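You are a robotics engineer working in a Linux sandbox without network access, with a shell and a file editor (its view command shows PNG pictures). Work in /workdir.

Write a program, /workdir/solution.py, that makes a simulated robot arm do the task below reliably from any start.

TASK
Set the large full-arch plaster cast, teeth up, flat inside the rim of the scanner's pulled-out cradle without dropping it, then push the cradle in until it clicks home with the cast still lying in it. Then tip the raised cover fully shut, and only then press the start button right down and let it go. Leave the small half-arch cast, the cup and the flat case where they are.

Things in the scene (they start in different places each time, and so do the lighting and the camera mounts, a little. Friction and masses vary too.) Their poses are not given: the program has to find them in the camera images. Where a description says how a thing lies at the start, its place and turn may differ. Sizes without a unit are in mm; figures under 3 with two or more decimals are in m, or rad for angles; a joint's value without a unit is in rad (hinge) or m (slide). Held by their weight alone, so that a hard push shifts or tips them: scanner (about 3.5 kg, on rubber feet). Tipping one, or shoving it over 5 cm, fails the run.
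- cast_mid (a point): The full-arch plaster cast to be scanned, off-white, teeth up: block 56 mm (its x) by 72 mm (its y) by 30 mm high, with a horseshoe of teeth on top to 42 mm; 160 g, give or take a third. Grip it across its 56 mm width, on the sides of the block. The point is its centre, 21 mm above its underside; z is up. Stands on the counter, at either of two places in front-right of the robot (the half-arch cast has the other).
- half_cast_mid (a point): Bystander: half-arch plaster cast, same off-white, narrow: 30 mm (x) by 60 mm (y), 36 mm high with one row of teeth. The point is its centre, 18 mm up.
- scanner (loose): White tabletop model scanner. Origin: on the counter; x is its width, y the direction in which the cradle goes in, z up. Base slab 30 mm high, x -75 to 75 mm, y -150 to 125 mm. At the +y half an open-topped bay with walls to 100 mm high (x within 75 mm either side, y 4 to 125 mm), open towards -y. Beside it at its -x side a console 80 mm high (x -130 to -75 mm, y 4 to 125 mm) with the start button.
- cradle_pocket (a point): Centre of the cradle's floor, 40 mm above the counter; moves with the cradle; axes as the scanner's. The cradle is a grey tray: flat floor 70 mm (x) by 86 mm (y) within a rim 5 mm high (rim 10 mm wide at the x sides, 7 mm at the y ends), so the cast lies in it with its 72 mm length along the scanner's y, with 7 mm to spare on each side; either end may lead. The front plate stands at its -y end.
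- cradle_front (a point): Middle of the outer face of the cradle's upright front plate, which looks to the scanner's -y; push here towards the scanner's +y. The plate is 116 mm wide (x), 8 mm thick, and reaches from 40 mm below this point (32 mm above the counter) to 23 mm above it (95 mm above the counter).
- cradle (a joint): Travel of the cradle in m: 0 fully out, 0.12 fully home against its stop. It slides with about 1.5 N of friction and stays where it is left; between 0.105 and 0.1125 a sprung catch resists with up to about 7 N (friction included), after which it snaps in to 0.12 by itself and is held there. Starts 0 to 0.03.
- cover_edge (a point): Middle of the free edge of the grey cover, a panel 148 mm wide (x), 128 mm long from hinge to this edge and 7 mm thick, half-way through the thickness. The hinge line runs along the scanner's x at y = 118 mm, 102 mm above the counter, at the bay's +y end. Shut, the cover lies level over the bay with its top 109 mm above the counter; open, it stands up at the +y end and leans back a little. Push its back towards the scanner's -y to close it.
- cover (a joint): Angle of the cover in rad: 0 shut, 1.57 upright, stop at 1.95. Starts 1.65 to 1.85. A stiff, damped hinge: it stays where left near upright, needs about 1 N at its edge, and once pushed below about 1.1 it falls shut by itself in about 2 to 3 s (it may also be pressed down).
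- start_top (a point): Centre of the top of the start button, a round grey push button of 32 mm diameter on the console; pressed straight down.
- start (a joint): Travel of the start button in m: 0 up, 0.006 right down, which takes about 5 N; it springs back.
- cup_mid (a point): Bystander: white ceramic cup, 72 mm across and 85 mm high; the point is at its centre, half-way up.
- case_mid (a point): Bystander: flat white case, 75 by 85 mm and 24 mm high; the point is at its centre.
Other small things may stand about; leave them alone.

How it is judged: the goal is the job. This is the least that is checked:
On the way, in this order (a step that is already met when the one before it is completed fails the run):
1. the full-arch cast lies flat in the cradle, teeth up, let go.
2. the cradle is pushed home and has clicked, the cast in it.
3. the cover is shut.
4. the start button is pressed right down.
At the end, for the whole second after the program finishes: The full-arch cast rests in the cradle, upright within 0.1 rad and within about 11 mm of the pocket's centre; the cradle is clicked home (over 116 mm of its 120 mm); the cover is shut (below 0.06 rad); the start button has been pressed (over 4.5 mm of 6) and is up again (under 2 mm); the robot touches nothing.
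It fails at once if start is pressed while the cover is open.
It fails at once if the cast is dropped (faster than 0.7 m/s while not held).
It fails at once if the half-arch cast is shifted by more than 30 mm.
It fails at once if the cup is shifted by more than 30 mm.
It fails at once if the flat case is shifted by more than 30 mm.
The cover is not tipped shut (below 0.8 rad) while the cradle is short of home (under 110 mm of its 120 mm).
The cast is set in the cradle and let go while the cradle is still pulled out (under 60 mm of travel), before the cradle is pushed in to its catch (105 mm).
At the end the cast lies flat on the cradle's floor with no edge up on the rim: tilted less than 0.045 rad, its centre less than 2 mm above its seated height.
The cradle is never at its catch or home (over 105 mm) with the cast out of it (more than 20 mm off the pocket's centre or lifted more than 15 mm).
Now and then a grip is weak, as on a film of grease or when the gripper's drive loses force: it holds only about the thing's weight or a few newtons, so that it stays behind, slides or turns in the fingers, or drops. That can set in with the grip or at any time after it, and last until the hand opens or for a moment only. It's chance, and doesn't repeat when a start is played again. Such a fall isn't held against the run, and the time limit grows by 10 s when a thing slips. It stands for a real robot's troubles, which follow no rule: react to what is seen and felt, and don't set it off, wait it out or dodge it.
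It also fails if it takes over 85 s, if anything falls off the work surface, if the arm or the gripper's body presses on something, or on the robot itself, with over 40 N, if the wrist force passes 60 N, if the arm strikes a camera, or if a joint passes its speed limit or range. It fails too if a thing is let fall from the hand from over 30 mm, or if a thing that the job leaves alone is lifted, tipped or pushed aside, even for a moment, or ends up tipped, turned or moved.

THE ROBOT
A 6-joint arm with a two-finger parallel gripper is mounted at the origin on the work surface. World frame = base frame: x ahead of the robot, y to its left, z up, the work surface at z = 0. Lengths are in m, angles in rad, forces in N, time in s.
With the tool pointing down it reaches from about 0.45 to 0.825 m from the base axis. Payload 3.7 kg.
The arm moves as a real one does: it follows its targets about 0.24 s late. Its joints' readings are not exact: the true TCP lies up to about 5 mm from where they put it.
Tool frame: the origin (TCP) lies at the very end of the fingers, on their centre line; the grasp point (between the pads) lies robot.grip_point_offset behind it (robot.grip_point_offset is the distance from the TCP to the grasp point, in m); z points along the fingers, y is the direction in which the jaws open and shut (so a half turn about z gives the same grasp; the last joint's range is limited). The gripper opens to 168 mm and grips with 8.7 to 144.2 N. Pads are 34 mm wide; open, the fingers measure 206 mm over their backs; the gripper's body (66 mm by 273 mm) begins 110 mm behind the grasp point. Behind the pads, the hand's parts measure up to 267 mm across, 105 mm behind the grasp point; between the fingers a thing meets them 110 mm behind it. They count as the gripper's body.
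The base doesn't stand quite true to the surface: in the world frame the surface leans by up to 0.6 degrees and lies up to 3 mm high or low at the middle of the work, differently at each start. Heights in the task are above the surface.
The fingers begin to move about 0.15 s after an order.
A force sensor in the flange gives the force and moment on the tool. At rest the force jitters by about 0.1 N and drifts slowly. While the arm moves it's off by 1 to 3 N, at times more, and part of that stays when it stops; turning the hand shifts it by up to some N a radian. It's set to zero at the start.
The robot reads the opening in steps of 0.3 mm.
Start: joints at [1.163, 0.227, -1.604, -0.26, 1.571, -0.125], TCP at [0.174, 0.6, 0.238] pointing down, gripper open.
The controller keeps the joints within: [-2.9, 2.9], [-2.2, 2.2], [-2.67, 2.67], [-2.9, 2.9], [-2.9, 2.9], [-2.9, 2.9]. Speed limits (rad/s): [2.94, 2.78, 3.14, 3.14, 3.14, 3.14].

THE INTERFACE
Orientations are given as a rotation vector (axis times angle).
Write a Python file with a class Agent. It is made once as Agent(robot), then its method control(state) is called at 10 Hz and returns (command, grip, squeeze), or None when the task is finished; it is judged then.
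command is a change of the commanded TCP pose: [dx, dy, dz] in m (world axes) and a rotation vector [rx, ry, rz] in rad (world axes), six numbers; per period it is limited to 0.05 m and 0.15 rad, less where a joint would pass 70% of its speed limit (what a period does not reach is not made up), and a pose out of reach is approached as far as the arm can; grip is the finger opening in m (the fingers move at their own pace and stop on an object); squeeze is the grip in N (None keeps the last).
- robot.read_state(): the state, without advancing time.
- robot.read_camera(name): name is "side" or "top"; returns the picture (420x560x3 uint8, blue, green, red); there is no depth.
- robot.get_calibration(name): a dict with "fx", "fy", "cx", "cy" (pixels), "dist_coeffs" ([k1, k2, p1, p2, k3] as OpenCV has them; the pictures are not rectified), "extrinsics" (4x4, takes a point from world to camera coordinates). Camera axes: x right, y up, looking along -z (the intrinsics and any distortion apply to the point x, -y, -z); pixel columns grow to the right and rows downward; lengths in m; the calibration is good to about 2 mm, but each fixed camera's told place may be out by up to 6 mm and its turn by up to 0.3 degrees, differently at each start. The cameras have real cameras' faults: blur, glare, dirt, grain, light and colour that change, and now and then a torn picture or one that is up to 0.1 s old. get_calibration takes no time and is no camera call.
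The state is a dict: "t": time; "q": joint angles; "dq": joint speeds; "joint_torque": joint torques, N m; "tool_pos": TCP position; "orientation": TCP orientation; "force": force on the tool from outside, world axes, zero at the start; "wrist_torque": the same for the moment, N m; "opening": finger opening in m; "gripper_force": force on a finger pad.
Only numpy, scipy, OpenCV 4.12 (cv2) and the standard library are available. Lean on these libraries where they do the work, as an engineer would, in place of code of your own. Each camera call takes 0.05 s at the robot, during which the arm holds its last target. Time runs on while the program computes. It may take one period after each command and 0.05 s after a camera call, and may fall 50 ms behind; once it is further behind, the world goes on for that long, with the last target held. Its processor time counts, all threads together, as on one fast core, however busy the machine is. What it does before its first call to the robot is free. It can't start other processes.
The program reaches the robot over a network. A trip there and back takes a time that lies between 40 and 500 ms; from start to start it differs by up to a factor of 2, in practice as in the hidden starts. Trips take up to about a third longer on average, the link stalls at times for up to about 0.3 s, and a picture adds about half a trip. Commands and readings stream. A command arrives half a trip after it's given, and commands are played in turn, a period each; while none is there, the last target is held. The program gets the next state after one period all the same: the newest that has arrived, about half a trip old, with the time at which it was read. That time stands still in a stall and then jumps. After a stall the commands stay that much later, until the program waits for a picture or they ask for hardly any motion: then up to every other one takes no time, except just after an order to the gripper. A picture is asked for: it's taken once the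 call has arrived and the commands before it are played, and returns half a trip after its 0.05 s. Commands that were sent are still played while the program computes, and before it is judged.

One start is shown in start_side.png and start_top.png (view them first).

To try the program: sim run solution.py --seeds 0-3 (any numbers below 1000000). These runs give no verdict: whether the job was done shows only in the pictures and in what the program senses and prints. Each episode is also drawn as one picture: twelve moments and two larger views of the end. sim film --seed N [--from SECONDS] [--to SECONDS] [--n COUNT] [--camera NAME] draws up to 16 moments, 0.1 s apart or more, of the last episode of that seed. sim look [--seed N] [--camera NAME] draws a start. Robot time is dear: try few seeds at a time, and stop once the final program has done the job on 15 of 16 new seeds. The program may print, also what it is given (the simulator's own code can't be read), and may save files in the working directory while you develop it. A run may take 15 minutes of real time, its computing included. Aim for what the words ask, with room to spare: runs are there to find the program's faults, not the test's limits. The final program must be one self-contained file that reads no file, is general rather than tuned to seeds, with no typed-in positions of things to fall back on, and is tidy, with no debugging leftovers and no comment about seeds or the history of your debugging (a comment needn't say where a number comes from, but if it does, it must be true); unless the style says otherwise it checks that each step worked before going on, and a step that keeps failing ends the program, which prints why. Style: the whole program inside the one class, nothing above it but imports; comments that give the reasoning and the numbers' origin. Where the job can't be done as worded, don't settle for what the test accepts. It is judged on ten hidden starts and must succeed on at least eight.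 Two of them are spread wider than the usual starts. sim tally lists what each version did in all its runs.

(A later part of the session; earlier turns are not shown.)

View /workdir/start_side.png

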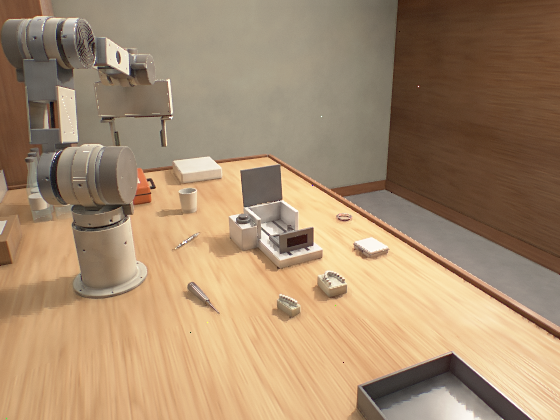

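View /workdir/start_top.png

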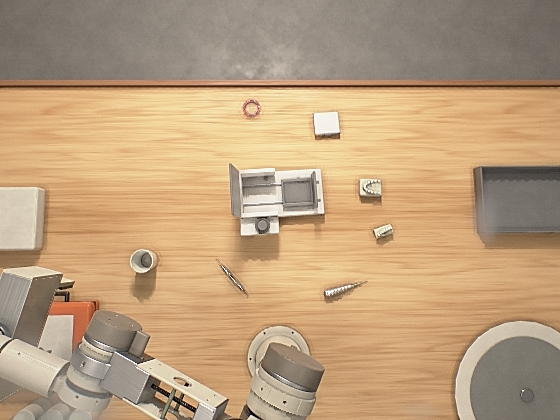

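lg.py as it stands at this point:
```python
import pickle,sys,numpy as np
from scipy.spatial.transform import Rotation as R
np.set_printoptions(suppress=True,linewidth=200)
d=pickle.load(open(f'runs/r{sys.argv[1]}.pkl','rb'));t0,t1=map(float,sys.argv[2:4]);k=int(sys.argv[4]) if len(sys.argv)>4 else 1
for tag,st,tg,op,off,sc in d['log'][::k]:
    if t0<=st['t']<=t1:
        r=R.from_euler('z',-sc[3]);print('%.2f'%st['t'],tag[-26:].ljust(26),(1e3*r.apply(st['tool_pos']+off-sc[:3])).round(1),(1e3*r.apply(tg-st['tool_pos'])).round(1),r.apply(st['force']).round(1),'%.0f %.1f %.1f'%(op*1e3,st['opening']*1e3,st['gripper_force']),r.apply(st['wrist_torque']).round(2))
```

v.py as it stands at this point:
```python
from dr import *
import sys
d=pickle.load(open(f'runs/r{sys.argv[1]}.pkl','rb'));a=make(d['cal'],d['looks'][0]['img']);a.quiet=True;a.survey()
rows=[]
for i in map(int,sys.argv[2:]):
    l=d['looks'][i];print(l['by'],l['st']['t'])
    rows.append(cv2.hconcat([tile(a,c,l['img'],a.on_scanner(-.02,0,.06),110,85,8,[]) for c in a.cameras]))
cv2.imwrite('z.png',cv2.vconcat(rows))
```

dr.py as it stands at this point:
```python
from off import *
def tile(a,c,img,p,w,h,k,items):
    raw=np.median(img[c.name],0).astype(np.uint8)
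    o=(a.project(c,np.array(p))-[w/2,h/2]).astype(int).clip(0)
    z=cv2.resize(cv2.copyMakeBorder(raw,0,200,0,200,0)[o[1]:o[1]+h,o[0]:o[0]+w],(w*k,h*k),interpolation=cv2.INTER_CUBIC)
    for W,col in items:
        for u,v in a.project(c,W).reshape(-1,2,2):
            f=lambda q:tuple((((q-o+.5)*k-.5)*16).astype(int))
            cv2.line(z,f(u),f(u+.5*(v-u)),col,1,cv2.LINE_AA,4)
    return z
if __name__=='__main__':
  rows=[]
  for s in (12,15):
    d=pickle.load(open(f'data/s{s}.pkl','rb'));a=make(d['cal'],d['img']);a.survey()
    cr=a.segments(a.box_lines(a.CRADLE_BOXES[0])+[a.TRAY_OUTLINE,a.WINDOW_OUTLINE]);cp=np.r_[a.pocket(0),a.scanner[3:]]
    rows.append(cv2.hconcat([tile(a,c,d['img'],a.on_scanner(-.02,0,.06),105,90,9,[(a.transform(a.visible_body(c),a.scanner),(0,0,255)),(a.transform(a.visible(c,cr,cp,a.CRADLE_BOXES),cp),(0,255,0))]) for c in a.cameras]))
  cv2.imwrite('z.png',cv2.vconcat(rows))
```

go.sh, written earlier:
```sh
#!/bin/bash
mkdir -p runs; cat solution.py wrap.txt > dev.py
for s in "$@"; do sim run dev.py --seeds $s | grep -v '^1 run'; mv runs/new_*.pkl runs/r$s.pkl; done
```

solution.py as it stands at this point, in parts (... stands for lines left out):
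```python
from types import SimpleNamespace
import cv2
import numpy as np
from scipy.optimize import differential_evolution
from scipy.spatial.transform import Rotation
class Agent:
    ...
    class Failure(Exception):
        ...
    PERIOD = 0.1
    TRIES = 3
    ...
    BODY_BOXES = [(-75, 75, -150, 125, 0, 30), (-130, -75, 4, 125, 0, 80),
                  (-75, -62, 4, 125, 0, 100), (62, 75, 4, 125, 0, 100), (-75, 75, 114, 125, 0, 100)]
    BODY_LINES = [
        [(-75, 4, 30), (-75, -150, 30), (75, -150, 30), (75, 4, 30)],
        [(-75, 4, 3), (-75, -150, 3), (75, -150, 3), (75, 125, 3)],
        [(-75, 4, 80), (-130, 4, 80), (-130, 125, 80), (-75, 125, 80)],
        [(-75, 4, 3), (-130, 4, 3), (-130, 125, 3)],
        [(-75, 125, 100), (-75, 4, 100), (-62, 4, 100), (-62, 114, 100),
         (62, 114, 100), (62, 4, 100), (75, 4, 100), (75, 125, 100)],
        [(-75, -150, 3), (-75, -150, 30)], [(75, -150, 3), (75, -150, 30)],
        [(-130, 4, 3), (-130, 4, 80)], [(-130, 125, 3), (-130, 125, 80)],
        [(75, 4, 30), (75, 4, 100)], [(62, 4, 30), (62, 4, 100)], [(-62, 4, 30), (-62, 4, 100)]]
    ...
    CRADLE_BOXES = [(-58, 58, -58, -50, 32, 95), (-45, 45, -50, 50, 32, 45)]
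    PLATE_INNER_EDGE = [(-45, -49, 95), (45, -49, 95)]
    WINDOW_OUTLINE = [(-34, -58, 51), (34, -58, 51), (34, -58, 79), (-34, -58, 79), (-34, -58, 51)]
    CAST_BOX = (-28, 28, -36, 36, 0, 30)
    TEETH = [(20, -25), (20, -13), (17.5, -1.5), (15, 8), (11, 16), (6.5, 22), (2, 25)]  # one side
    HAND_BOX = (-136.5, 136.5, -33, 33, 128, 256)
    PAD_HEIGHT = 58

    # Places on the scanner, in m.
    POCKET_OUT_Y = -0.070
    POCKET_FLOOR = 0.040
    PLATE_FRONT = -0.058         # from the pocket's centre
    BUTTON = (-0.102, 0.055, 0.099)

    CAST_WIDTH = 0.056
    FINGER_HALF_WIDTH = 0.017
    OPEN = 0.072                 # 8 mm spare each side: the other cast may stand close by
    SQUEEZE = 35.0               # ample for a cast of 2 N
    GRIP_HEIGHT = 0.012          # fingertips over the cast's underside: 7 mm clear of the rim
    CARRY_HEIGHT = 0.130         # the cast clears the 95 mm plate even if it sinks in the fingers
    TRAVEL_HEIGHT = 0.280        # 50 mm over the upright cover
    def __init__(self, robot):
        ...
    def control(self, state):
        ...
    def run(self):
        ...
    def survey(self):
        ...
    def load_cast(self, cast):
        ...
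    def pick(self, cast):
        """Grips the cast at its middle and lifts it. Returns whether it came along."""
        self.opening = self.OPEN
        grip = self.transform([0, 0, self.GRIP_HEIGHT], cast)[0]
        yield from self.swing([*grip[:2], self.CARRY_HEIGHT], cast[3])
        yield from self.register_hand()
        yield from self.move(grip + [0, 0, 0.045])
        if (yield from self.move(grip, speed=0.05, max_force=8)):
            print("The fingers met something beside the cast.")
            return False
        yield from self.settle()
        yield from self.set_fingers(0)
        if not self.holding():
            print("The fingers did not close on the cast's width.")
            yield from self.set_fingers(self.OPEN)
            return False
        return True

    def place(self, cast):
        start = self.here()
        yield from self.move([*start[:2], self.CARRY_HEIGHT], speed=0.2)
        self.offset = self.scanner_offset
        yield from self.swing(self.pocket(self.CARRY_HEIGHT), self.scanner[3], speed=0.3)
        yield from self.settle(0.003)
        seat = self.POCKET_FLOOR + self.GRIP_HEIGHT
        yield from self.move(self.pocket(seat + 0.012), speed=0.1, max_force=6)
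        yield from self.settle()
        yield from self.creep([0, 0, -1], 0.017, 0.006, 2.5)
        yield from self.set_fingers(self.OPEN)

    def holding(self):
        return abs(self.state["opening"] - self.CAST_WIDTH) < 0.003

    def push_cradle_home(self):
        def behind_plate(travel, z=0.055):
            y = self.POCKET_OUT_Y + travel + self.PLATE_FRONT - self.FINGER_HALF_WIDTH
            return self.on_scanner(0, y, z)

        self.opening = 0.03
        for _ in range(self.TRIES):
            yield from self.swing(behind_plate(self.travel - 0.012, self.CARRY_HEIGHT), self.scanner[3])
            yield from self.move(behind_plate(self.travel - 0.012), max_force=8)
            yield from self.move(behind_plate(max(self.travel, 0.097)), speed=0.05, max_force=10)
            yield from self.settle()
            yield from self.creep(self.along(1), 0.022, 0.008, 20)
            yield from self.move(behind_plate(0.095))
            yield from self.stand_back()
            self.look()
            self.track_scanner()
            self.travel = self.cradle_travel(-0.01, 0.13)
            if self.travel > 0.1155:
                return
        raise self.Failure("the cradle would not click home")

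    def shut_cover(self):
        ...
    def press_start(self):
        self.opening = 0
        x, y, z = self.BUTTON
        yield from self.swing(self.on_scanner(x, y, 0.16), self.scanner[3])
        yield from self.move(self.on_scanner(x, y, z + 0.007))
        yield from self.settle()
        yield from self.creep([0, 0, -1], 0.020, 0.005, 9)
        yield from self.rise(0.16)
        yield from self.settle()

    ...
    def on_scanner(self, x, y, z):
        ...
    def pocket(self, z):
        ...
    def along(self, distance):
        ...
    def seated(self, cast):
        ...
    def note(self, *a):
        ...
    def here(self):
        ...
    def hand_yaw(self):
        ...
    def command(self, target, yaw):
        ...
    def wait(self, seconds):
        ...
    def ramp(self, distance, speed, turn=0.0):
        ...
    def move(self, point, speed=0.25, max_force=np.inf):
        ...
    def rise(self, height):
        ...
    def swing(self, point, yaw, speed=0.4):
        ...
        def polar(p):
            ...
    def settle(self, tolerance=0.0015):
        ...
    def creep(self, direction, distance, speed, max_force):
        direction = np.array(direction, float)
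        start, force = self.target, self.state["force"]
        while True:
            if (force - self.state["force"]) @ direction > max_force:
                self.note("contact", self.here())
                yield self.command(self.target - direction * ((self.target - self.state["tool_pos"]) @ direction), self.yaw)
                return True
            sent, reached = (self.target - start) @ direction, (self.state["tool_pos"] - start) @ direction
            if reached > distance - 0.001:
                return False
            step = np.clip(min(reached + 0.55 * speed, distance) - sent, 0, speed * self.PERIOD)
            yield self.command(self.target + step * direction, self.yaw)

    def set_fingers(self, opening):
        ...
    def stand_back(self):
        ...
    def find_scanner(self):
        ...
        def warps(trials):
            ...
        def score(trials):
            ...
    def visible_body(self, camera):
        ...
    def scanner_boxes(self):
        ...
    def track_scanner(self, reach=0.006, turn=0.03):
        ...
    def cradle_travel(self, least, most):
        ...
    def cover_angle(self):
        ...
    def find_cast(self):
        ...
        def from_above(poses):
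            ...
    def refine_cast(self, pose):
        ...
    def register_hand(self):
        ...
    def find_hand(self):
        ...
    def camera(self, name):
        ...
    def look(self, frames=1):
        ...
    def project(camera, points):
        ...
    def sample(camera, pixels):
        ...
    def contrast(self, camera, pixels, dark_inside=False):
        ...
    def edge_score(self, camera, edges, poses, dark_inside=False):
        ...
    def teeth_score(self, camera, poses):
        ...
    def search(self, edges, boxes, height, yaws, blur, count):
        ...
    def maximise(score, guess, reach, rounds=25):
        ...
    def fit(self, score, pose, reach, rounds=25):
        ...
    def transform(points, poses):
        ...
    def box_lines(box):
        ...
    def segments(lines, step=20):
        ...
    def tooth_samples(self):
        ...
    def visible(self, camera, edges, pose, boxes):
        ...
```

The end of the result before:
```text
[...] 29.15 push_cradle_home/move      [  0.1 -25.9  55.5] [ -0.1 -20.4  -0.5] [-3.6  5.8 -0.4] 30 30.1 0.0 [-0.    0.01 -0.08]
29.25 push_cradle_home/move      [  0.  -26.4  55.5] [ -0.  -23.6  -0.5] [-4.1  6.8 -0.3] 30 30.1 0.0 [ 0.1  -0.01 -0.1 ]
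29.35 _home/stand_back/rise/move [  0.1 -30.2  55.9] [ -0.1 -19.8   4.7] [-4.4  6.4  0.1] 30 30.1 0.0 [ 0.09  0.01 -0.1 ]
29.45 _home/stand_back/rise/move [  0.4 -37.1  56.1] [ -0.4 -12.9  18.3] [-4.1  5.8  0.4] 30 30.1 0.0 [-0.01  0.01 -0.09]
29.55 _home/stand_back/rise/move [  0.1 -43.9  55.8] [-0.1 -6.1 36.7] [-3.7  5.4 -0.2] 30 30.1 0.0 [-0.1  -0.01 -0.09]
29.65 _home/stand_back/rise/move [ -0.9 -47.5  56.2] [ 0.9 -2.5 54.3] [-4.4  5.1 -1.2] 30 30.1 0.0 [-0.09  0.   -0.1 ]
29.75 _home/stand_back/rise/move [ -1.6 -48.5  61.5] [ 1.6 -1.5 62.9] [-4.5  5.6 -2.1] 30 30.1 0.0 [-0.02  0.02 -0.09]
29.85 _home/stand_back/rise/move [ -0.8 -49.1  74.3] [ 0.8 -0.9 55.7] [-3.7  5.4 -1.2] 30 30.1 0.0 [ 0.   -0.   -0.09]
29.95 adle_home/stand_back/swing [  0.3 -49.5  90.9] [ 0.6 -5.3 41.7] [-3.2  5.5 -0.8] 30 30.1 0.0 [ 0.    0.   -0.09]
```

```bash
cd /workdir; python3 lg.py 1 34.5 37 ;python3 lg.py 1 40.5 44; python3 v.py 1 4 5
```

View /workdir/pics/film_21_1.png

```text
34.52 shut_cover/move            [ -0.5 193.8 200. ] [  0.5 -19.9  -5. ] [-3.9  5.8 -0.9] 30 30.1 0.0 [ 0.02  0.01 -0.1 ]
34.62 shut_cover/move            [ -0.  192.8 197.8] [  0.  -29.1  -2.8] [-4.5  6.7  1.3] 30 30.1 0.0 [ 0.07  0.03 -0.09]
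34.72 shut_cover/move            [  0.2 189.  196.6] [ -0.2 -36.7  -1.6] [-4.4  6.3 -0.5] 30 30.1 0.0 [ 0.08  0.01 -0.09]
34.82 shut_cover/move            [  0.2 182.6 196. ] [ -0.2 -42.5  -1. ] [-4.   6.2 -0.1] 30 30.1 0.0 [ 0.05  0.01 -0.09]
34.92 shut_cover/move            [  0.3 174.2 195.9] [ -0.3 -46.7  -0.9] [-4.4  5.9  0.2] 30 30.1 0.0 [ 0.05  0.01 -0.1 ]
35.02 shut_cover/move            [  0.4 164.3 195.9] [ -0.4 -49.4  -0.9] [-4.9  5.5  0.2] 30 30.1 0.0 [ 0.04  0.01 -0.1 ]
35.12 shut_cover/move            [  0.5 153.4 196. ] [ -0.5 -50.7  -1. ] [-4.1  7.   1.6] 30 30.1 0.5 [ 0.29  0.05 -0.13]
35.22 shut_cover/move            [  0.5 141.7 195.9] [ -0.5 -50.4  -0.9] [-4.6  7.6  1.8] 30 30.1 0.9 [ 0.53  0.06 -0.14]
35.32 shut_cover/move            [  0.5 129.5 195.8] [ -0.5 -48.4  -0.8] [-2.4  6.9 -0.7] 30 30.1 0.7 [ 0.44 -0.26 -0.12]
35.42 shut_cover/move            [  0.2 117.2 195.4] [ -0.2 -44.8  -0.4] [-3.5  8.2 -0.4] 30 30.1 0.6 [ 0.42 -0.04 -0.14]
35.52 shut_cover/move            [  0.2 105.3 195.3] [ -0.2 -39.5  -0.3] [-3.7  6.3 -0.3] 30 30.1 0.4 [ 0.33 -0.   -0.12]
35.62 shut_cover/move            [  0.3  94.  195.5] [ -0.3 -32.5  -0.5] [-4.1  6.3 -0. ] 30 30.1 0.3 [ 0.21 -0.   -0.12]
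35.72 shut_cover/move            [  0.3  83.9 195.6] [ -0.3 -23.9  -0.6] [-4.8  6.3  0.8] 30 30.1 0.2 [ 0.11  0.01 -0.12]
35.82 shut_cover/rise/move       [  0.3  75.3 195.5] [ -0.3 -15.3   5.8] [-4.1  5.8 -0.1] 30 30.1 0.1 [ 0.03  0.   -0.11]
35.92 shut_cover/rise/move       [  0.2  68.5 195.5] [-0.2 -8.5 21.5] [-4.6  5.3  0.7] 30 30.1 0.0 [-0.06  0.02 -0.09]
36.02 shut_cover/rise/move       [  0.2  64.1 195.6] [-0.2 -4.1 41.9] [-4.4  5.3 -0.2] 30 30.1 0.0 [-0.06  0.   -0.1 ]
36.12 shut_cover/rise/move       [ -0.8  62.1 196.5] [ 0.8 -2.1 61.5] [-5.2  5.6 -2. ] 30 30.1 0.0 [-0.03  0.03 -0.1 ]
36.22 shut_cover/rise/move       [ -1.   61.3 203.6] [ 1.  -1.3 70.1] [-4.6  6.  -2.5] 30 30.1 0.0 [-0.01  0.01 -0.1 ]
36.32 shut_cover/rise/move       [ -0.2  60.9 217.8] [ 0.2 -0.9 62.2] [-4.1  5.1 -1.9] 30 30.1 0.0 [ 0.   0.  -0.1]
36.42 hut_cover/stand_back/swing [  0.5  60.6 235.9] [ 1.1 -6.5 43.3] [-4.1  4.2 -0.8] 30 30.1 0.0 [-0.   0.  -0.1]
36.52 hut_cover/stand_back/swing [  1.2  60.5 254.3] [  4.8 -22.9  22.8] [-4.3  5.3  0.3] 30 30.1 0.0 [ 0.01  0.01 -0.1 ]
36.62 hut_cover/stand_back/swing [  1.5  60.3 268.5] [ 10.  -48.2   5.2] [-5.1  6.2  1.1] 30 30.1 0.0 [ 0.07  0.03 -0.1 ]
36.72 hut_cover/stand_back/swing [  1.9  58.4 276. ] [ 15.  -79.   -6.4] [-4.5  7.2  1.1] 30 30.1 0.0 [ 0.17  0.03 -0.1 ]
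36.82 hut_cover/stand_back/swing [  3.4  51.  278.2] [  17.5 -109.4  -13.2] [-5.6  8.   0.1] 30 30.1 0.0 [ 0.24  0.1  -0.11]
36.92 hut_cover/stand_back/swing [  6.9  35.3 276.9] [  15.6 -134.7  -16.9] [-5.1  7.6  0.7] 30 30.1 0.0 [ 0.24  0.03 -0.09]
40.58 press_start/settle         [-101.3   55.   107.9] [-0.7 -0.  -1.9] [-5.2  5.3  1.8] 0 0.6 0.7 [-0.12  0.38 -0.09]
40.68 press_start/settle         [-101.3   55.   107.6] [-0.7 -0.  -1.6] [-4.4  5.1  2.2] 0 0.6 0.8 [-0.2   0.1  -0.08]
40.77 press_start/creep          [-101.4   55.   107.3] [-0.6 -0.  -1.8] [-3.7  5.   2.2] 0 0.6 0.9 [-0.24 -0.15 -0.08]
40.88 press_start/creep          [-101.4   55.   107.1] [-0.6 -0.  -2.1] [-2.7  4.9  2.5] 0 0.6 0.9 [-0.32 -0.41 -0.09]
40.98 press_start/creep          [-101.5   55.1  107. ] [-0.5 -0.1 -2.5] [-2.2  4.9  2.5] 0 0.6 1.0 [-0.22 -0.46 -0.09]
41.08 press_start/creep          [-101.6   55.1  106.8] [-0.4 -0.1 -2.8] [-1.9  4.7  2.4] 0 0.6 1.0 [-0.23 -0.49 -0.09]
41.18 press_start/creep          [-101.6   55.1  106.4] [-0.4 -0.1 -2.8] [-1.8  4.9  2.7] 0 0.6 1.1 [-0.22 -0.53 -0.08]
41.27 press_start/creep          [-101.7   55.1  106. ] [-0.3 -0.1 -2.8] [-1.4  4.9  3.3] 0 0.6 1.3 [-0.21 -0.64 -0.1 ]
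41.38 press_start/creep          [-101.7   55.1  105.4] [-0.3 -0.1 -2.7] [-1.9  4.9  3.7] 0 0.6 1.4 [-0.23 -0.73 -0.1 ]
41.48 press_start/creep          [-101.7   55.1  105. ] [-0.3 -0.1 -2.7] [-2.   4.9  4. ] 0 0.6 1.5 [-0.24 -0.8  -0.1 ]
41.58 press_start/creep          [-101.7   55.1  104.5] [-0.3 -0.1 -2.8] [-1.8  5.   4.1] 0 0.6 1.7 [-0.24 -0.82 -0.1 ]
41.68 press_start/creep          [-101.7   55.1  104.1] [-0.3 -0.1 -2.8] [-1.7  5.1  4.4] 0 0.6 1.8 [-0.25 -0.86 -0.1 ]
41.78 press_start/creep          [-101.7   55.1  103.6] [-0.3 -0.1 -2.8] [-1.4  4.7  5.1] 0 0.6 1.9 [-0.26 -0.9  -0.1 ]
41.88 press_start/creep          [-101.7   55.1  103.1] [-0.3 -0.1 -2.8] [-1.   4.3  4.8] 0 0.6 2.1 [-0.27 -0.97 -0.1 ]
41.98 press_start/creep          [-101.7   55.1  102.7] [-0.3 -0.1 -2.8] [-0.6  4.8  5. ] 0 0.6 2.2 [-0.28 -0.99 -0.09]
42.08 press_start/creep          [-101.7   55.1  102.2] [-0.3 -0.1 -2.8] [-0.6  4.7  5.4] 0 0.3 2.3 [-0.28 -1.03 -0.1 ]
42.18 press_start/creep          [-101.7   55.1  101.8] [-0.3 -0.1 -2.8] [-4.1  5.4 11.2] 0 0.6 5.2 [-0.08 -0.02 -0.1 ]
42.28 press_start/creep          [-101.5   55.1  101.6] [-0.5 -0.1  0. ] [-12.3   6.8  21.8] 0 0.6 10.5 [ 0.35  2.42 -0.11]
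42.38 press_start/rise/move      [-101.4   55.1  101.4] [-0.6 -0.1  6.3] [-19.    8.   30.9] 0 0.6 15.0 [ 0.6   4.46 -0.13]
42.48 press_start/rise/move      [-101.3   55.1  101.3] [-0.7 -0.1 20.9] [-25.6   9.2  39.2] 0 0.6 19.3 [ 0.91  6.3  -0.15]
42.58 press_start/rise/move      [-101.3   55.1  101.3] [-0.7 -0.1 38.2] [-25.1   9.   40. ] 0 0.6 19.6 [ 0.87  6.21 -0.16]
42.68 press_start/rise/move      [-101.9   55.2  102. ] [-0.1 -0.2 51.9] [0.6 4.4 5.2] 0 0.6 2.4 [-0.32 -1.29 -0.1 ]
42.78 press_start/rise/move      [-103.9   55.6  105.1] [ 1.9 -0.6 54.9] [-1.2  3.8  1. ] 0 0.6 1.5 [-0.1  -0.86 -0.1 ]
42.88 press_start/settle         [-104.9   55.8  114.3] [ 2.9 -0.8 45.7] [-4.4  5.6 -2.3] 0 0.6 0.0 [ 0.01  0.03 -0.1 ]
42.98 press_start/settle         [-104.    55.6  128.7] [ 2.  -0.6 31.3] [-4.5  5.1 -0.4] 0 0.6 0.0 [ 0.01 -0.01 -0.1 ]
43.08 press_start/settle         [-102.7   55.4  143.1] [ 0.7 -0.4 16.9] [-4.3  5.   0.7] 0 0.6 0.0 [ 0.01 -0.02 -0.1 ]
43.18 press_start/settle         [-102.2   55.3  152.5] [ 0.2 -0.3  7.5] [-3.9  6.3  1.3] 0 0.6 0.0 [ 0.01  0.01 -0.1 ]
43.28 press_start/settle         [-102.4   55.3  156.4] [ 0.4 -0.3  3.6] [-4.8  6.   0.4] 0 0.6 0.0 [ 0.02  0.01 -0.1 ]
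43.38 press_start/settle         [-102.8   55.4  157.5] [ 0.8 -0.4  2.5] [-4.5  5.5 -0.2] 0 0.6 0.0 [ 0.01  0.01 -0.1 ]
43.48 press_start/settle         [-102.7   55.4  158.3] [ 0.7 -0.4  1.7] [-3.6  5.5 -0.3] 0 0.6 0.0 [ 0.01  0.   -0.09]
43.58                            [-102.5   55.3  159.1] [ 0.5 -0.3  0.9] [-3.9  5.6 -0.6] 0 0.6 0.0 [ 0.01  0.01 -0.08]
push_cradle_home 31.25
shut_cover 37.8167
```

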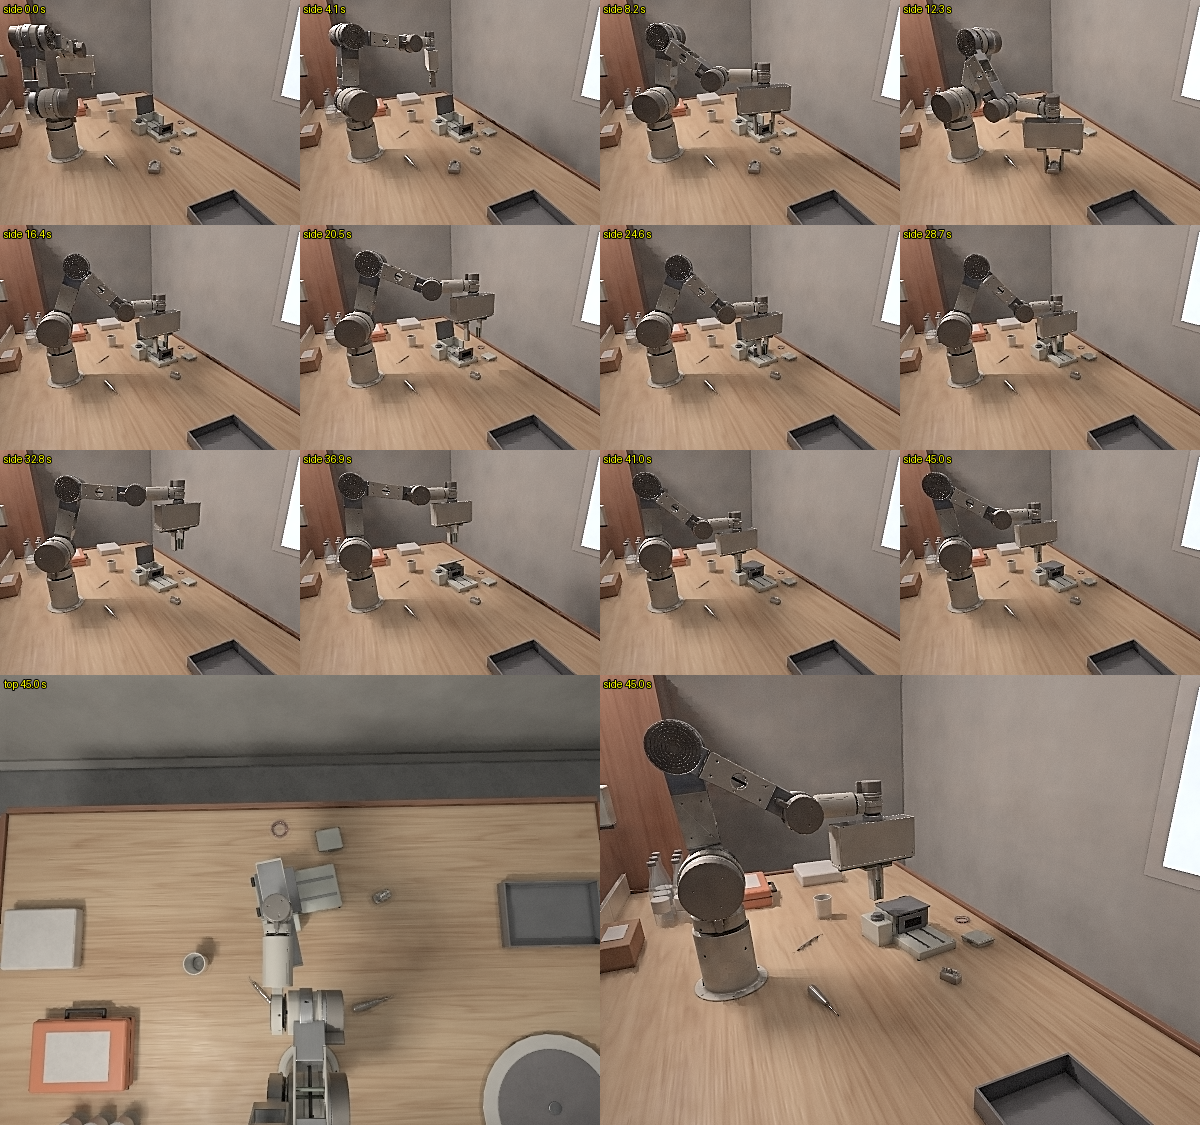

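```bash
cd /workdir; python3 - <<'E'
s=open('solution.py').read()
s=s.replace('''            yield from self.settle()
            yield from self.creep(self.along(1), 0.022, 0.008, 20)
''','''            yield from self.move(behind_plate(0.120 + 0.002 * attempt), speed=0.015, max_force=25)
            yield from self.wait(0.6)
''').replace('''        self.opening = 0.03
        for _ in''','''        self.opening = 0.03
        for attempt in''')
s=s.replace('''z + 0.007))
        yield from self.settle()
        yield from self.creep([0, 0, -1], 0.020, 0.005, 9)
''','''z + 0.014))
        yield from self.settle()
        yield from self.creep([0, 0, -1], 0.025, 0.006, 1.5)
        yield from self.creep([0, 0, -1], 0.010, 0.002, 5.5)
''').replace("0.055, 0.099)","0.055, 0.102)").replace("reached + 0.55 * speed","reached + 0.0008 + 0.45 * speed")
open('solution.py','w').write(s)
E
cp wrap.txt wrap0.txt; cat >> wrap.txt <<'E'
    touched=False
    def register_hand(s):
        yield from super().register_hand()
        if not s.touched:
            s.touched=True
            yield from s.move(s.pocket(.108)+s.along(-.054)); yield from s.settle()
            yield from s.creep([0,0,-1],.025,.003,2)
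            yield from s.rise(.13)
E
./go.sh 10 11 12 14 9 5 | grep -vE "track|cands|drawn"
```

```text
seed 10: ran (49.33 s, 0.79 s of it while the program computed)
  peaks (forces smoothed over 0.04 s; joint_speed as a share of its limit): {'wrist_N': 20.42, 'joint_speed': 0.5}
  printed:
    0.0 scanner [0.5246, 0.0067, 0.0, -0.143, 0.0, 0.0] 0.6884 0.5195 [-0.7977, -2.0762, 0.0041]
    0.0 cradle 0.0155 0.016 0.0145 0.5947999954223633 0.5965999960899353
    0.0 cast [0.6366, -0.3248, 0.0017, 0.8498, 0.0, 0.0] 0.9641
    6.7 hand [-0.0035, -0.0013, -0.0002] 0.8889
    10.9 contact [0.5093, -0.1006, 0.0995]
    13.2 hand [-0.0033, -0.0013, -0.0007] 0.8841
    21.4 contact [0.5174, -0.0472, 0.0561]
    23.9 cradle 0.016 0.0165 0.0145 0.6506999731063843 0.3855000138282776
    23.9 cast [0.5165, -0.0487, 0.04, 6.1321, 0.0, 0.0] 1.3291
    23.9 seat [0.0001, -0.0022, 0.0] [0.0068, 0.0047]
    32.2 cradle 0.1195 0.124 0.1185 0.7315000295639038 0.40220001339912415
    38.7 cover -0.01 1.0282000303268433 1.0282000303268433 0.7728999853134155
    43.3 contact [0.4321, 0.0763, 0.1071]
    46.7 contact [0.4322, 0.0763, 0.1014]
    Done: cast loaded, cradle home, cover shut, start pressed.
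seed 11: ran (50.43 s, 0.96 s of it while the program computed)
  peaks (forces smoothed over 0.04 s; joint_speed as a share of its limit): {'wrist_N': 16.99, 'joint_speed': 0.31}
  printed:
    0.0 scanner [0.5502, 0.0371, 0.0, -0.1851, 0.0, 0.0] 0.4087 0.5313 [1.7987, -0.6999, -0.0029]
    0.0 cradle 0.0035 0.003 0.0035 0.6452999711036682 0.6208999752998352
    0.0 cast [0.487, -0.2202, 0.004, 0.0972, 0.0, 0.0] 0.699
    7.0 hand [-0.0077, -0.0007, 0.0033] 0.8066
    11.3 contact [0.5282, -0.0812, 0.0999]
    13.3 hand [-0.0069, -0.0001, 0.004] 0.8093
    21.0 contact [0.5381, -0.0281, 0.0559]
    23.6 cradle 0.0035 0.0035 0.004 0.6341999769210815 0.6383000016212463
    23.6 cast [0.5354, -0.0288, 0.04, 6.1189, 0.0, 0.0] 0.8847
    23.6 seat [-0.0026, -0.0006, 0.0] [0.0037, 0.0058]
    32.5 cradle 0.119 0.1085 0.119 0.6428999900817871 0.6621000170707703
    39.0 cover -0.01 1.020300030708313 1.020300030708313 0.8208000063896179
    44.1 contact [0.4601, 0.1096, 0.1052]
    47.6 contact [0.4602, 0.1096, 0.0994]
    Done: cast loaded, cradle home, cover shut, start pressed.
seed 12: ran (55.19 s, 1.02 s of it while the program computed)
  peaks (forces smoothed over 0.04 s; joint_speed as a share of its limit): {'wrist_N': 19.05, 'joint_speed': 0.5}
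  printed:
    0.0 scanner [0.459, 0.2369, 0.0, -0.1274, 0.0, 0.0] 0.6881 0.5787 [-3.0515, 0.0808, -0.013]
    0.0 cradle 0.009 0.0095 0.005 0.7493000030517578 0.7052000164985657
    0.0 cast [0.6504, -0.2241, 0.0008, 0.8612, 0.0, 0.0] 0.9645
    7.1 hand [0.0013, 0.0032, -0.0011] 1.0029
    12.4 contact [0.4447, 0.1232, 0.098]
    15.1 hand [-0.0012, 0.0014, -0.0044] 1.1029
    24.8 contact [0.4516, 0.1768, 0.0534]
    27.4 cradle 0.009 0.0095 0.006 0.7809000015258789 0.710099995136261
    27.4 cast [0.4492, 0.173, 0.04, 6.1652, 0.0, 0.0] 1.2348
    27.4 seat [-0.0016, -0.0037, 0.0] [0.0051, 0.0031]
    36.2 cradle 0.117 0.1175 0.114 0.7282000184059143 0.7269999980926514
    42.9 cover -0.04 1.1246999502182007 1.1246999502182007 0.8370000123977661
    48.3 contact [0.3652, 0.305, 0.1029]
    52.3 contact [0.3654, 0.3051, 0.097]
    Done: cast loaded, cradle home, cover shut, start pressed.
seed 14: ran (50.61 s, 1.32 s of it while the program computed)
  peaks (forces smoothed over 0.04 s; joint_speed as a share of its limit): {'wrist_N': 14.09, 'joint_speed': 0.31}
  printed:
    0.0 scanner [0.5606, 0.1463, 0.0, 0.1568, 0.0, 0.0] 0.6612 0.5531 [0.5592, 1.7409, 0.0024]
    0.0 cradle 0.018 0.017 0.019 0.7074000239372253 0.708899974822998
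    0.0 cast [0.4954, -0.2063, 0.0028, 0.43, 0.0, 0.0] 1.0159
    6.7 hand [-0.0047, 0.0058, 0.0017] 1.0473
    10.8 contact [0.5774, 0.0417, 0.101]
    13.1 hand [-0.0039, 0.0055, 0.0015] 1.0416
    21.5 contact [0.5691, 0.0951, 0.0558]
    24.1 cradle 0.0185 0.0095 0.0195 0.6873000264167786 0.705299973487854
    24.1 cast [0.5691, 0.0921, 0.04, 0.1327, 0.0, 0.0] 1.302
    24.1 seat [-0.0001, -0.0031, 0.0] [0.006, 0.0032]
    32.8 cradle 0.1185 0.1185 0.1195 0.8026999831199646 0.7153000235557556
    39.0 cover -0.02 1.080399990081787 1.080399990081787 0.6680999994277954
    44.2 contact [0.4524, 0.1846, 0.1058]
    47.8 contact [0.4525, 0.1846, 0.1001]
    Done: cast loaded, cradle home, cover shut, start pressed.
seed 9: ran (54.37 s, 1.08 s of it while the program computed)
  peaks (forces smoothed over 0.04 s; joint_speed as a share of its limit): {'wrist_N': 14.51, 'joint_speed': 0.27}
  printed:
    0.0 scanner [0.5797, 0.1014, 0.0, 0.1037, 0.0, 0.0] 0.5728 0.5291 [-3.8947, 1.0812, 0.0024]
    0.0 cradle 0.021 0.021 0.0195 0.546999990940094 0.6922000050544739
    0.0 cast [0.6181, -0.2088, 0.003, 6.0129, 0.0, 0.0] 0.8103
    7.0 hand [0.0056, 0.0034, 0.0011] 0.8989
    12.4 contact [0.5906, -0.0006, 0.0989]
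    14.8 hand [0.0047, 0.0023, 0.0013] 0.911
    23.8 contact [0.5853, 0.0532, 0.0552]
    26.5 cradle 0.0215 0.022 0.0205 0.7263000011444092 0.5619999766349792
    26.5 cast [0.5829, 0.0505, 0.04, 0.1013, 0.0, 0.0] 1.0507
    26.5 seat [-0.002, -0.0024, 0.0] [0.0049, 0.0045]
    35.2 cradle 0.12 0.12 0.1195 0.7764999866485596 0.5396000146865845
    41.7 cover 0.01 1.0187000036239624 1.0187000036239624 0.652400016784668
    47.2 contact [0.473, 0.1442, 0.1052]
    51.7 contact [0.4731, 0.1442, 0.0998]
    Done: cast loaded, cradle home, cover shut, start pressed.
seed 5: ran (67.87 s, 1.51 s of it while the program computed)
  peaks (forces smoothed over 0.04 s; joint_speed as a share of its limit): {'wrist_N': 15.7, 'joint_speed': 0.51}
  printed:
    0.0 scanner [0.6481, -0.0049, 0.0, -0.0911, 0.0, 0.0] 0.607 0.4474 [-0.1762, -0.6337, -0.0006]
    0.0 cradle 0.0025 0.003 -0.0025 0.5048999786376953 0.7670999765396118
    0.0 cast [0.5296, -0.2244, -0.0002, 0.6682, 0.0, 0.0] 0.9002
    7.1 hand [-0.003, 0.0001, 0.0003] 0.8939
    12.5 contact [0.6373, -0.1258, 0.0972]
    14.5 hand [-0.003, 0.0008, 0.0001] 1.0006
    26.8 cradle 0.003 0.0035 -0.002 0.4875999987125397 0.7843999862670898
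    26.8 cast [0.5271, -0.2243, -0.0003, 0.681, 0.0, 0.0] 0.8864
    26.8 seat [-0.1006, -0.1624, -0.0403] [-0.1108, -0.1648]
    The cast is not seated in the cradle; taking it again.
    29.2 hand [-0.0029, 0.0012, 0.0] 1.0194
    37.8 contact [0.6423, -0.0715, 0.0549]
    40.4 cradle 0.004 0.005 -0.002 0.7044000029563904 0.7807000279426575
    40.4 cast [0.6401, -0.0747, 0.04, 6.1915, 0.0, 0.0] 1.2075
    40.4 seat [-0.0017, -0.0042, 0.0] [0.0053, 0.0028]
    49.4 cradle 0.1195 0.1195 0.1185 0.777999997138977 0.8023999929428101
    55.9 cover 0.01 1.0164999961853027 1.0164999961853027 0.7644000053405762
    61.1 contact [0.5516, 0.0586, 0.1055]
    65.1 contact [0.5517, 0.0586, 0.0993]
    Done: cast loaded, cradle home, cover shut, start pressed.
```

```bash
cd /workdir; python3 lg.py 5 16.6 19; cat > t7.py <<'E'
from dr import *
import re
from scipy.optimize import minimize
A.quiet=True
S=[]
for s in (10,11,12,14,9,5):
    d=pickle.load(open(f'runs/r{s}.pkl','rb'))
    zc=eval([n for n in d['notes'] if 'contact' in n][0].split('contact')[1])[2]
    for k,l in enumerate([l for l in d['looks'] if l['by']=='register_hand'][:2]):
        a=make(d['cal'],d['looks'][0]['img']);a.look(3);a.find_scanner()
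        a.robot.set(l['img']);a.state=l['st'];a.look();off,_=a.find_hand()
        S.append((a,np.r_[a.state['tool_pos']+off-[0,0,zc-.095],a.hand_yaw(),0,0],k))
def scan(name,f,vals,ks=(0,1)):
    for k in ks:
        sc=[]
        for v in vals:
            t=[]
            for a,p,_ in S:
                c=a.cameras[k];E=a.segments(f(v));t.append(a.edge_score(c,E,p)[0])
            sc.append(np.mean(t))
        print(name,['top','side'][k],vals[np.argmax(sc)],np.round(sc,2))
scan('bottom',lambda v:[[(-130,-33,v),(130,-33,v)]],np.arange(120,138),[1])
scan('topfront',lambda v:[[(-130,-33,v),(130,-33,v)]],np.arange(252,270),[1])
scan('topback',lambda v:[[(-130,33,v),(130,33,v)]],np.arange(252,270),[1])
scan('tip',lambda v:[[(36,-17,v),(55,-17,v)],[(-36,-17,v),(-55,-17,v)]],np.arange(-5,10),[1])
scan('padtop',lambda v:[[(36,17,v),(36,-17,v)]],np.arange(52,70),[1])
scan('endfar',lambda v:[[(v,-33,260),(v,33,260)]],np.arange(128,143),[0])
scan('endnear',lambda v:[[(-v,-33,260),(-v,33,260)]],np.arange(128,143),[0])
scan('side-',lambda v:[[(50,-v,260),(130,-v,260)]],np.arange(27,39),[0])
scan('side+',lambda v:[[(50,v,260),(130,v,260)]],np.arange(27,39),[0])
scan('endR',lambda v:[[(v,-33,135),(v,-33,255)]],np.arange(128,143),[1])
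scan('endL',lambda v:[[(-v,33,135),(-v,33,255)]],np.arange(128,143),[1])
E
python3 t7.py
```

```text
16.61 load_cast/pick/settle      [ -98.4 -229.    16.6] [ 0.3 -0.4 -4.8] [ 3.6 -2.5 -0.4] 72 72.0 0.0 [-0.15 -0.25 -0.16]
16.72 load_cast/pick/settle      [ -98.3 -229.    13.9] [ 0.2 -0.3 -2.1] [ 2.9 -2.4 -0.1] 72 72.0 0.0 [-0.17 -0.21 -0.14]
16.82 load_cast/pick/settle      [ -98.  -229.2   13.3] [-0.1 -0.2 -1.5] [ 2.6 -3.1  0.8] 72 72.0 0.0 [-0.19 -0.18 -0.13]
16.92 cast/pick/set_fingers/wait [ -97.7 -229.3   13.2] [-0.4 -0.1 -1.4] [ 2.6 -2.9  1. ] 0 72.0 0.0 [-0.17 -0.2  -0.13]
17.01 cast/pick/set_fingers/wait [ -97.7 -229.3   13.1] [-0.4 -0.1 -1.3] [ 2.8 -2.6  1.4] 0 72.0 0.0 [-0.17 -0.2  -0.13]
17.12 cast/pick/set_fingers/wait [ -97.8 -229.2   12.8] [-0.3 -0.1 -1. ] [ 2.6 -3.1  0.8] 0 72.0 0.0 [-0.19 -0.18 -0.13]
17.22 cast/pick/set_fingers/wait [ -97.9 -229.2   12.6] [-0.2 -0.2 -0.8] [ 2.9 -2.6  0.7] 0 70.2 0.0 [-0.17 -0.2  -0.13]
17.32 cast/pick/set_fingers/wait [ -97.9 -229.2   12.5] [-0.2 -0.2 -0.7] [ 3.4 -1.9  0.5] 0 57.5 0.9 [ 0.19 -0.4  -0.15]
17.42 cast/pick/set_fingers/wait [ -97.9 -229.2   12.4] [-0.2 -0.2 -0.6] [ 1.8 -2.2  1.9] 0 56.2 34.5 [-0.04 -0.   -0.12]
17.52 cast/pick/set_fingers/wait [ -97.9 -229.2   12.5] [-0.2 -0.2 -0.6] [ 3.3 -2.8  0.6] 0 55.9 26.3 [-0.19 -0.29 -0.15]
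17.62 load_cast/place/move       [ -97.9 -229.2   12.4] [-0.1 -0.2  5.9] [ 2.9 -2.4  0.9] 0 55.9 7.0 [-0.11 -0.31 -0.15]
17.72 load_cast/place/move       [ -98.  -229.2   12.4] [-0.1 -0.2 22.9] [ 3.4 -2.3  0.8] 0 55.9 6.8 [-0.1  -0.37 -0.15]
17.82 load_cast/place/move       [ -98.  -229.2   12.4] [-0.1 -0.1 46. ] [ 3.5 -2.4  1. ] 0 55.9 6.8 [-0.1  -0.38 -0.15]
17.92 load_cast/place/move       [ -98.7 -228.8   12.6] [ 0.7 -0.4 70.9] [ 4.1 -2.8 -1.2] 0 55.9 6.8 [-0.18 -0.34 -0.16]
18.01 load_cast/place/move       [-100.4 -228.    16.1] [ 2.4 -1.2 90.5] [ 3.4 -2.5 -3.1] 0 55.9 6.8 [-0.18 -0.27 -0.17]
18.12 load_cast/place/move       [-100.4 -228.    29.9] [ 2.5 -1.2 93.6] [ 3.9 -1.  -1.8] 0 54.1 0.2 [ 0.03 -0.34 -0.13]
18.22 load_cast/place/move       [ -99.2 -228.6   49.9] [ 1.2 -0.6 80.1] [ 2.2 -3.7 -1.1] 0 35.3 0.0 [-0.26 -0.2  -0.14]
18.32 load_cast/place/swing      [ -97.9 -229.9   73.4] [ 4.   4.7 56.8] [ 2.2 -2.5 -0. ] 0 7.3 0.0 [-0.21 -0.22 -0.15]
18.41 load_cast/place/swing      [ -96.9 -230.4   94.4] [13.7 18.2 35.8] [ 3.4 -2.7  1.2] 0 0.9 0.0 [-0.21 -0.23 -0.15]
18.51 load_cast/place/swing      [ -96.3 -230.7  113.1] [27.8 38.1 17. ] [ 3.9 -3.7  1.3] 0 0.6 0.0 [-0.2  -0.2  -0.14]
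18.62 load_cast/place/swing      [ -95.6 -230.1  125.1] [43.8 62.   5. ] [ 1.9 -3.4  2. ] 0 0.6 0.0 [-0.32 -0.08 -0.12]
18.71 load_cast/place/swing      [ -92.9 -226.2  128.8] [57.5 85.1  1.3] [ 2.7 -3.5 -0.1] 0 0.6 0.0 [-0.35 -0.08 -0.15]
18.82 load_cast/place/swing      [ -84.7 -215.3  130.6] [ 63.6 101.1  -0.6] [ 2.1 -3.7 -0. ] 0 0.6 0.0 [-0.39 -0.06 -0.14]
18.92 load_cast/place/swing      [ -72.5 -199.1  131.2] [ 62.6 108.5  -1.2] [ 1.5 -4.1 -0.1] 0 0.6 0.0 [-0.38 -0.1  -0.14]
bottom side 131 [0.38 0.4  0.43 0.46 0.47 0.48 0.48 0.51 0.54 0.59 0.63 0.64 0.63 0.61 0.57 0.5  0.41 0.31]
topfront side 262 [0.15 0.18 0.22 0.26 0.31 0.36 0.41 0.45 0.48 0.5  0.51 0.5  0.48 0.44 0.4  0.36 0.34 0.33]
topback side 260 [0.34 0.33 0.33 0.34 0.38 0.41 0.44 0.46 0.47 0.47 0.46 0.43 0.4  0.36 0.33 0.3  0.27 0.25]
tip side 2 [0.28 0.32 0.37 0.41 0.46 0.49 0.51 0.51 0.5  0.47 0.43 0.38 0.32 0.28 0.26]
padtop side 64 [0.39 0.38 0.38 0.38 0.38 0.4  0.42 0.43 0.43 0.42 0.43 0.44 0.44 0.44 0.43 0.41 0.39 0.38]
endfar top 137 [0.34 0.42 0.45 0.43 0.43 0.45 0.49 0.53 0.58 0.59 0.57 0.52 0.45 0.4  0.34]
endnear top 136 [0.19 0.25 0.28 0.28 0.25 0.24 0.29 0.35 0.37 0.37 0.34 0.3  0.26 0.23 0.21]
side- top 33 [0.3  0.36 0.39 0.42 0.47 0.51 0.53 0.51 0.46 0.4  0.33 0.26]
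side+ top 32 [0.2  0.26 0.35 0.44 0.5  0.52 0.5  0.46 0.43 0.39 0.33 0.29]
endR side 136 [0.3  0.32 0.34 0.38 0.43 0.49 0.53 0.56 0.57 0.57 0.55 0.51 0.46 0.4  0.33]
endL side 136 [0.37 0.37 0.37 0.37 0.38 0.41 0.45 0.48 0.5  0.49 0.46 0.41 0.34 0.27 0.21]
```

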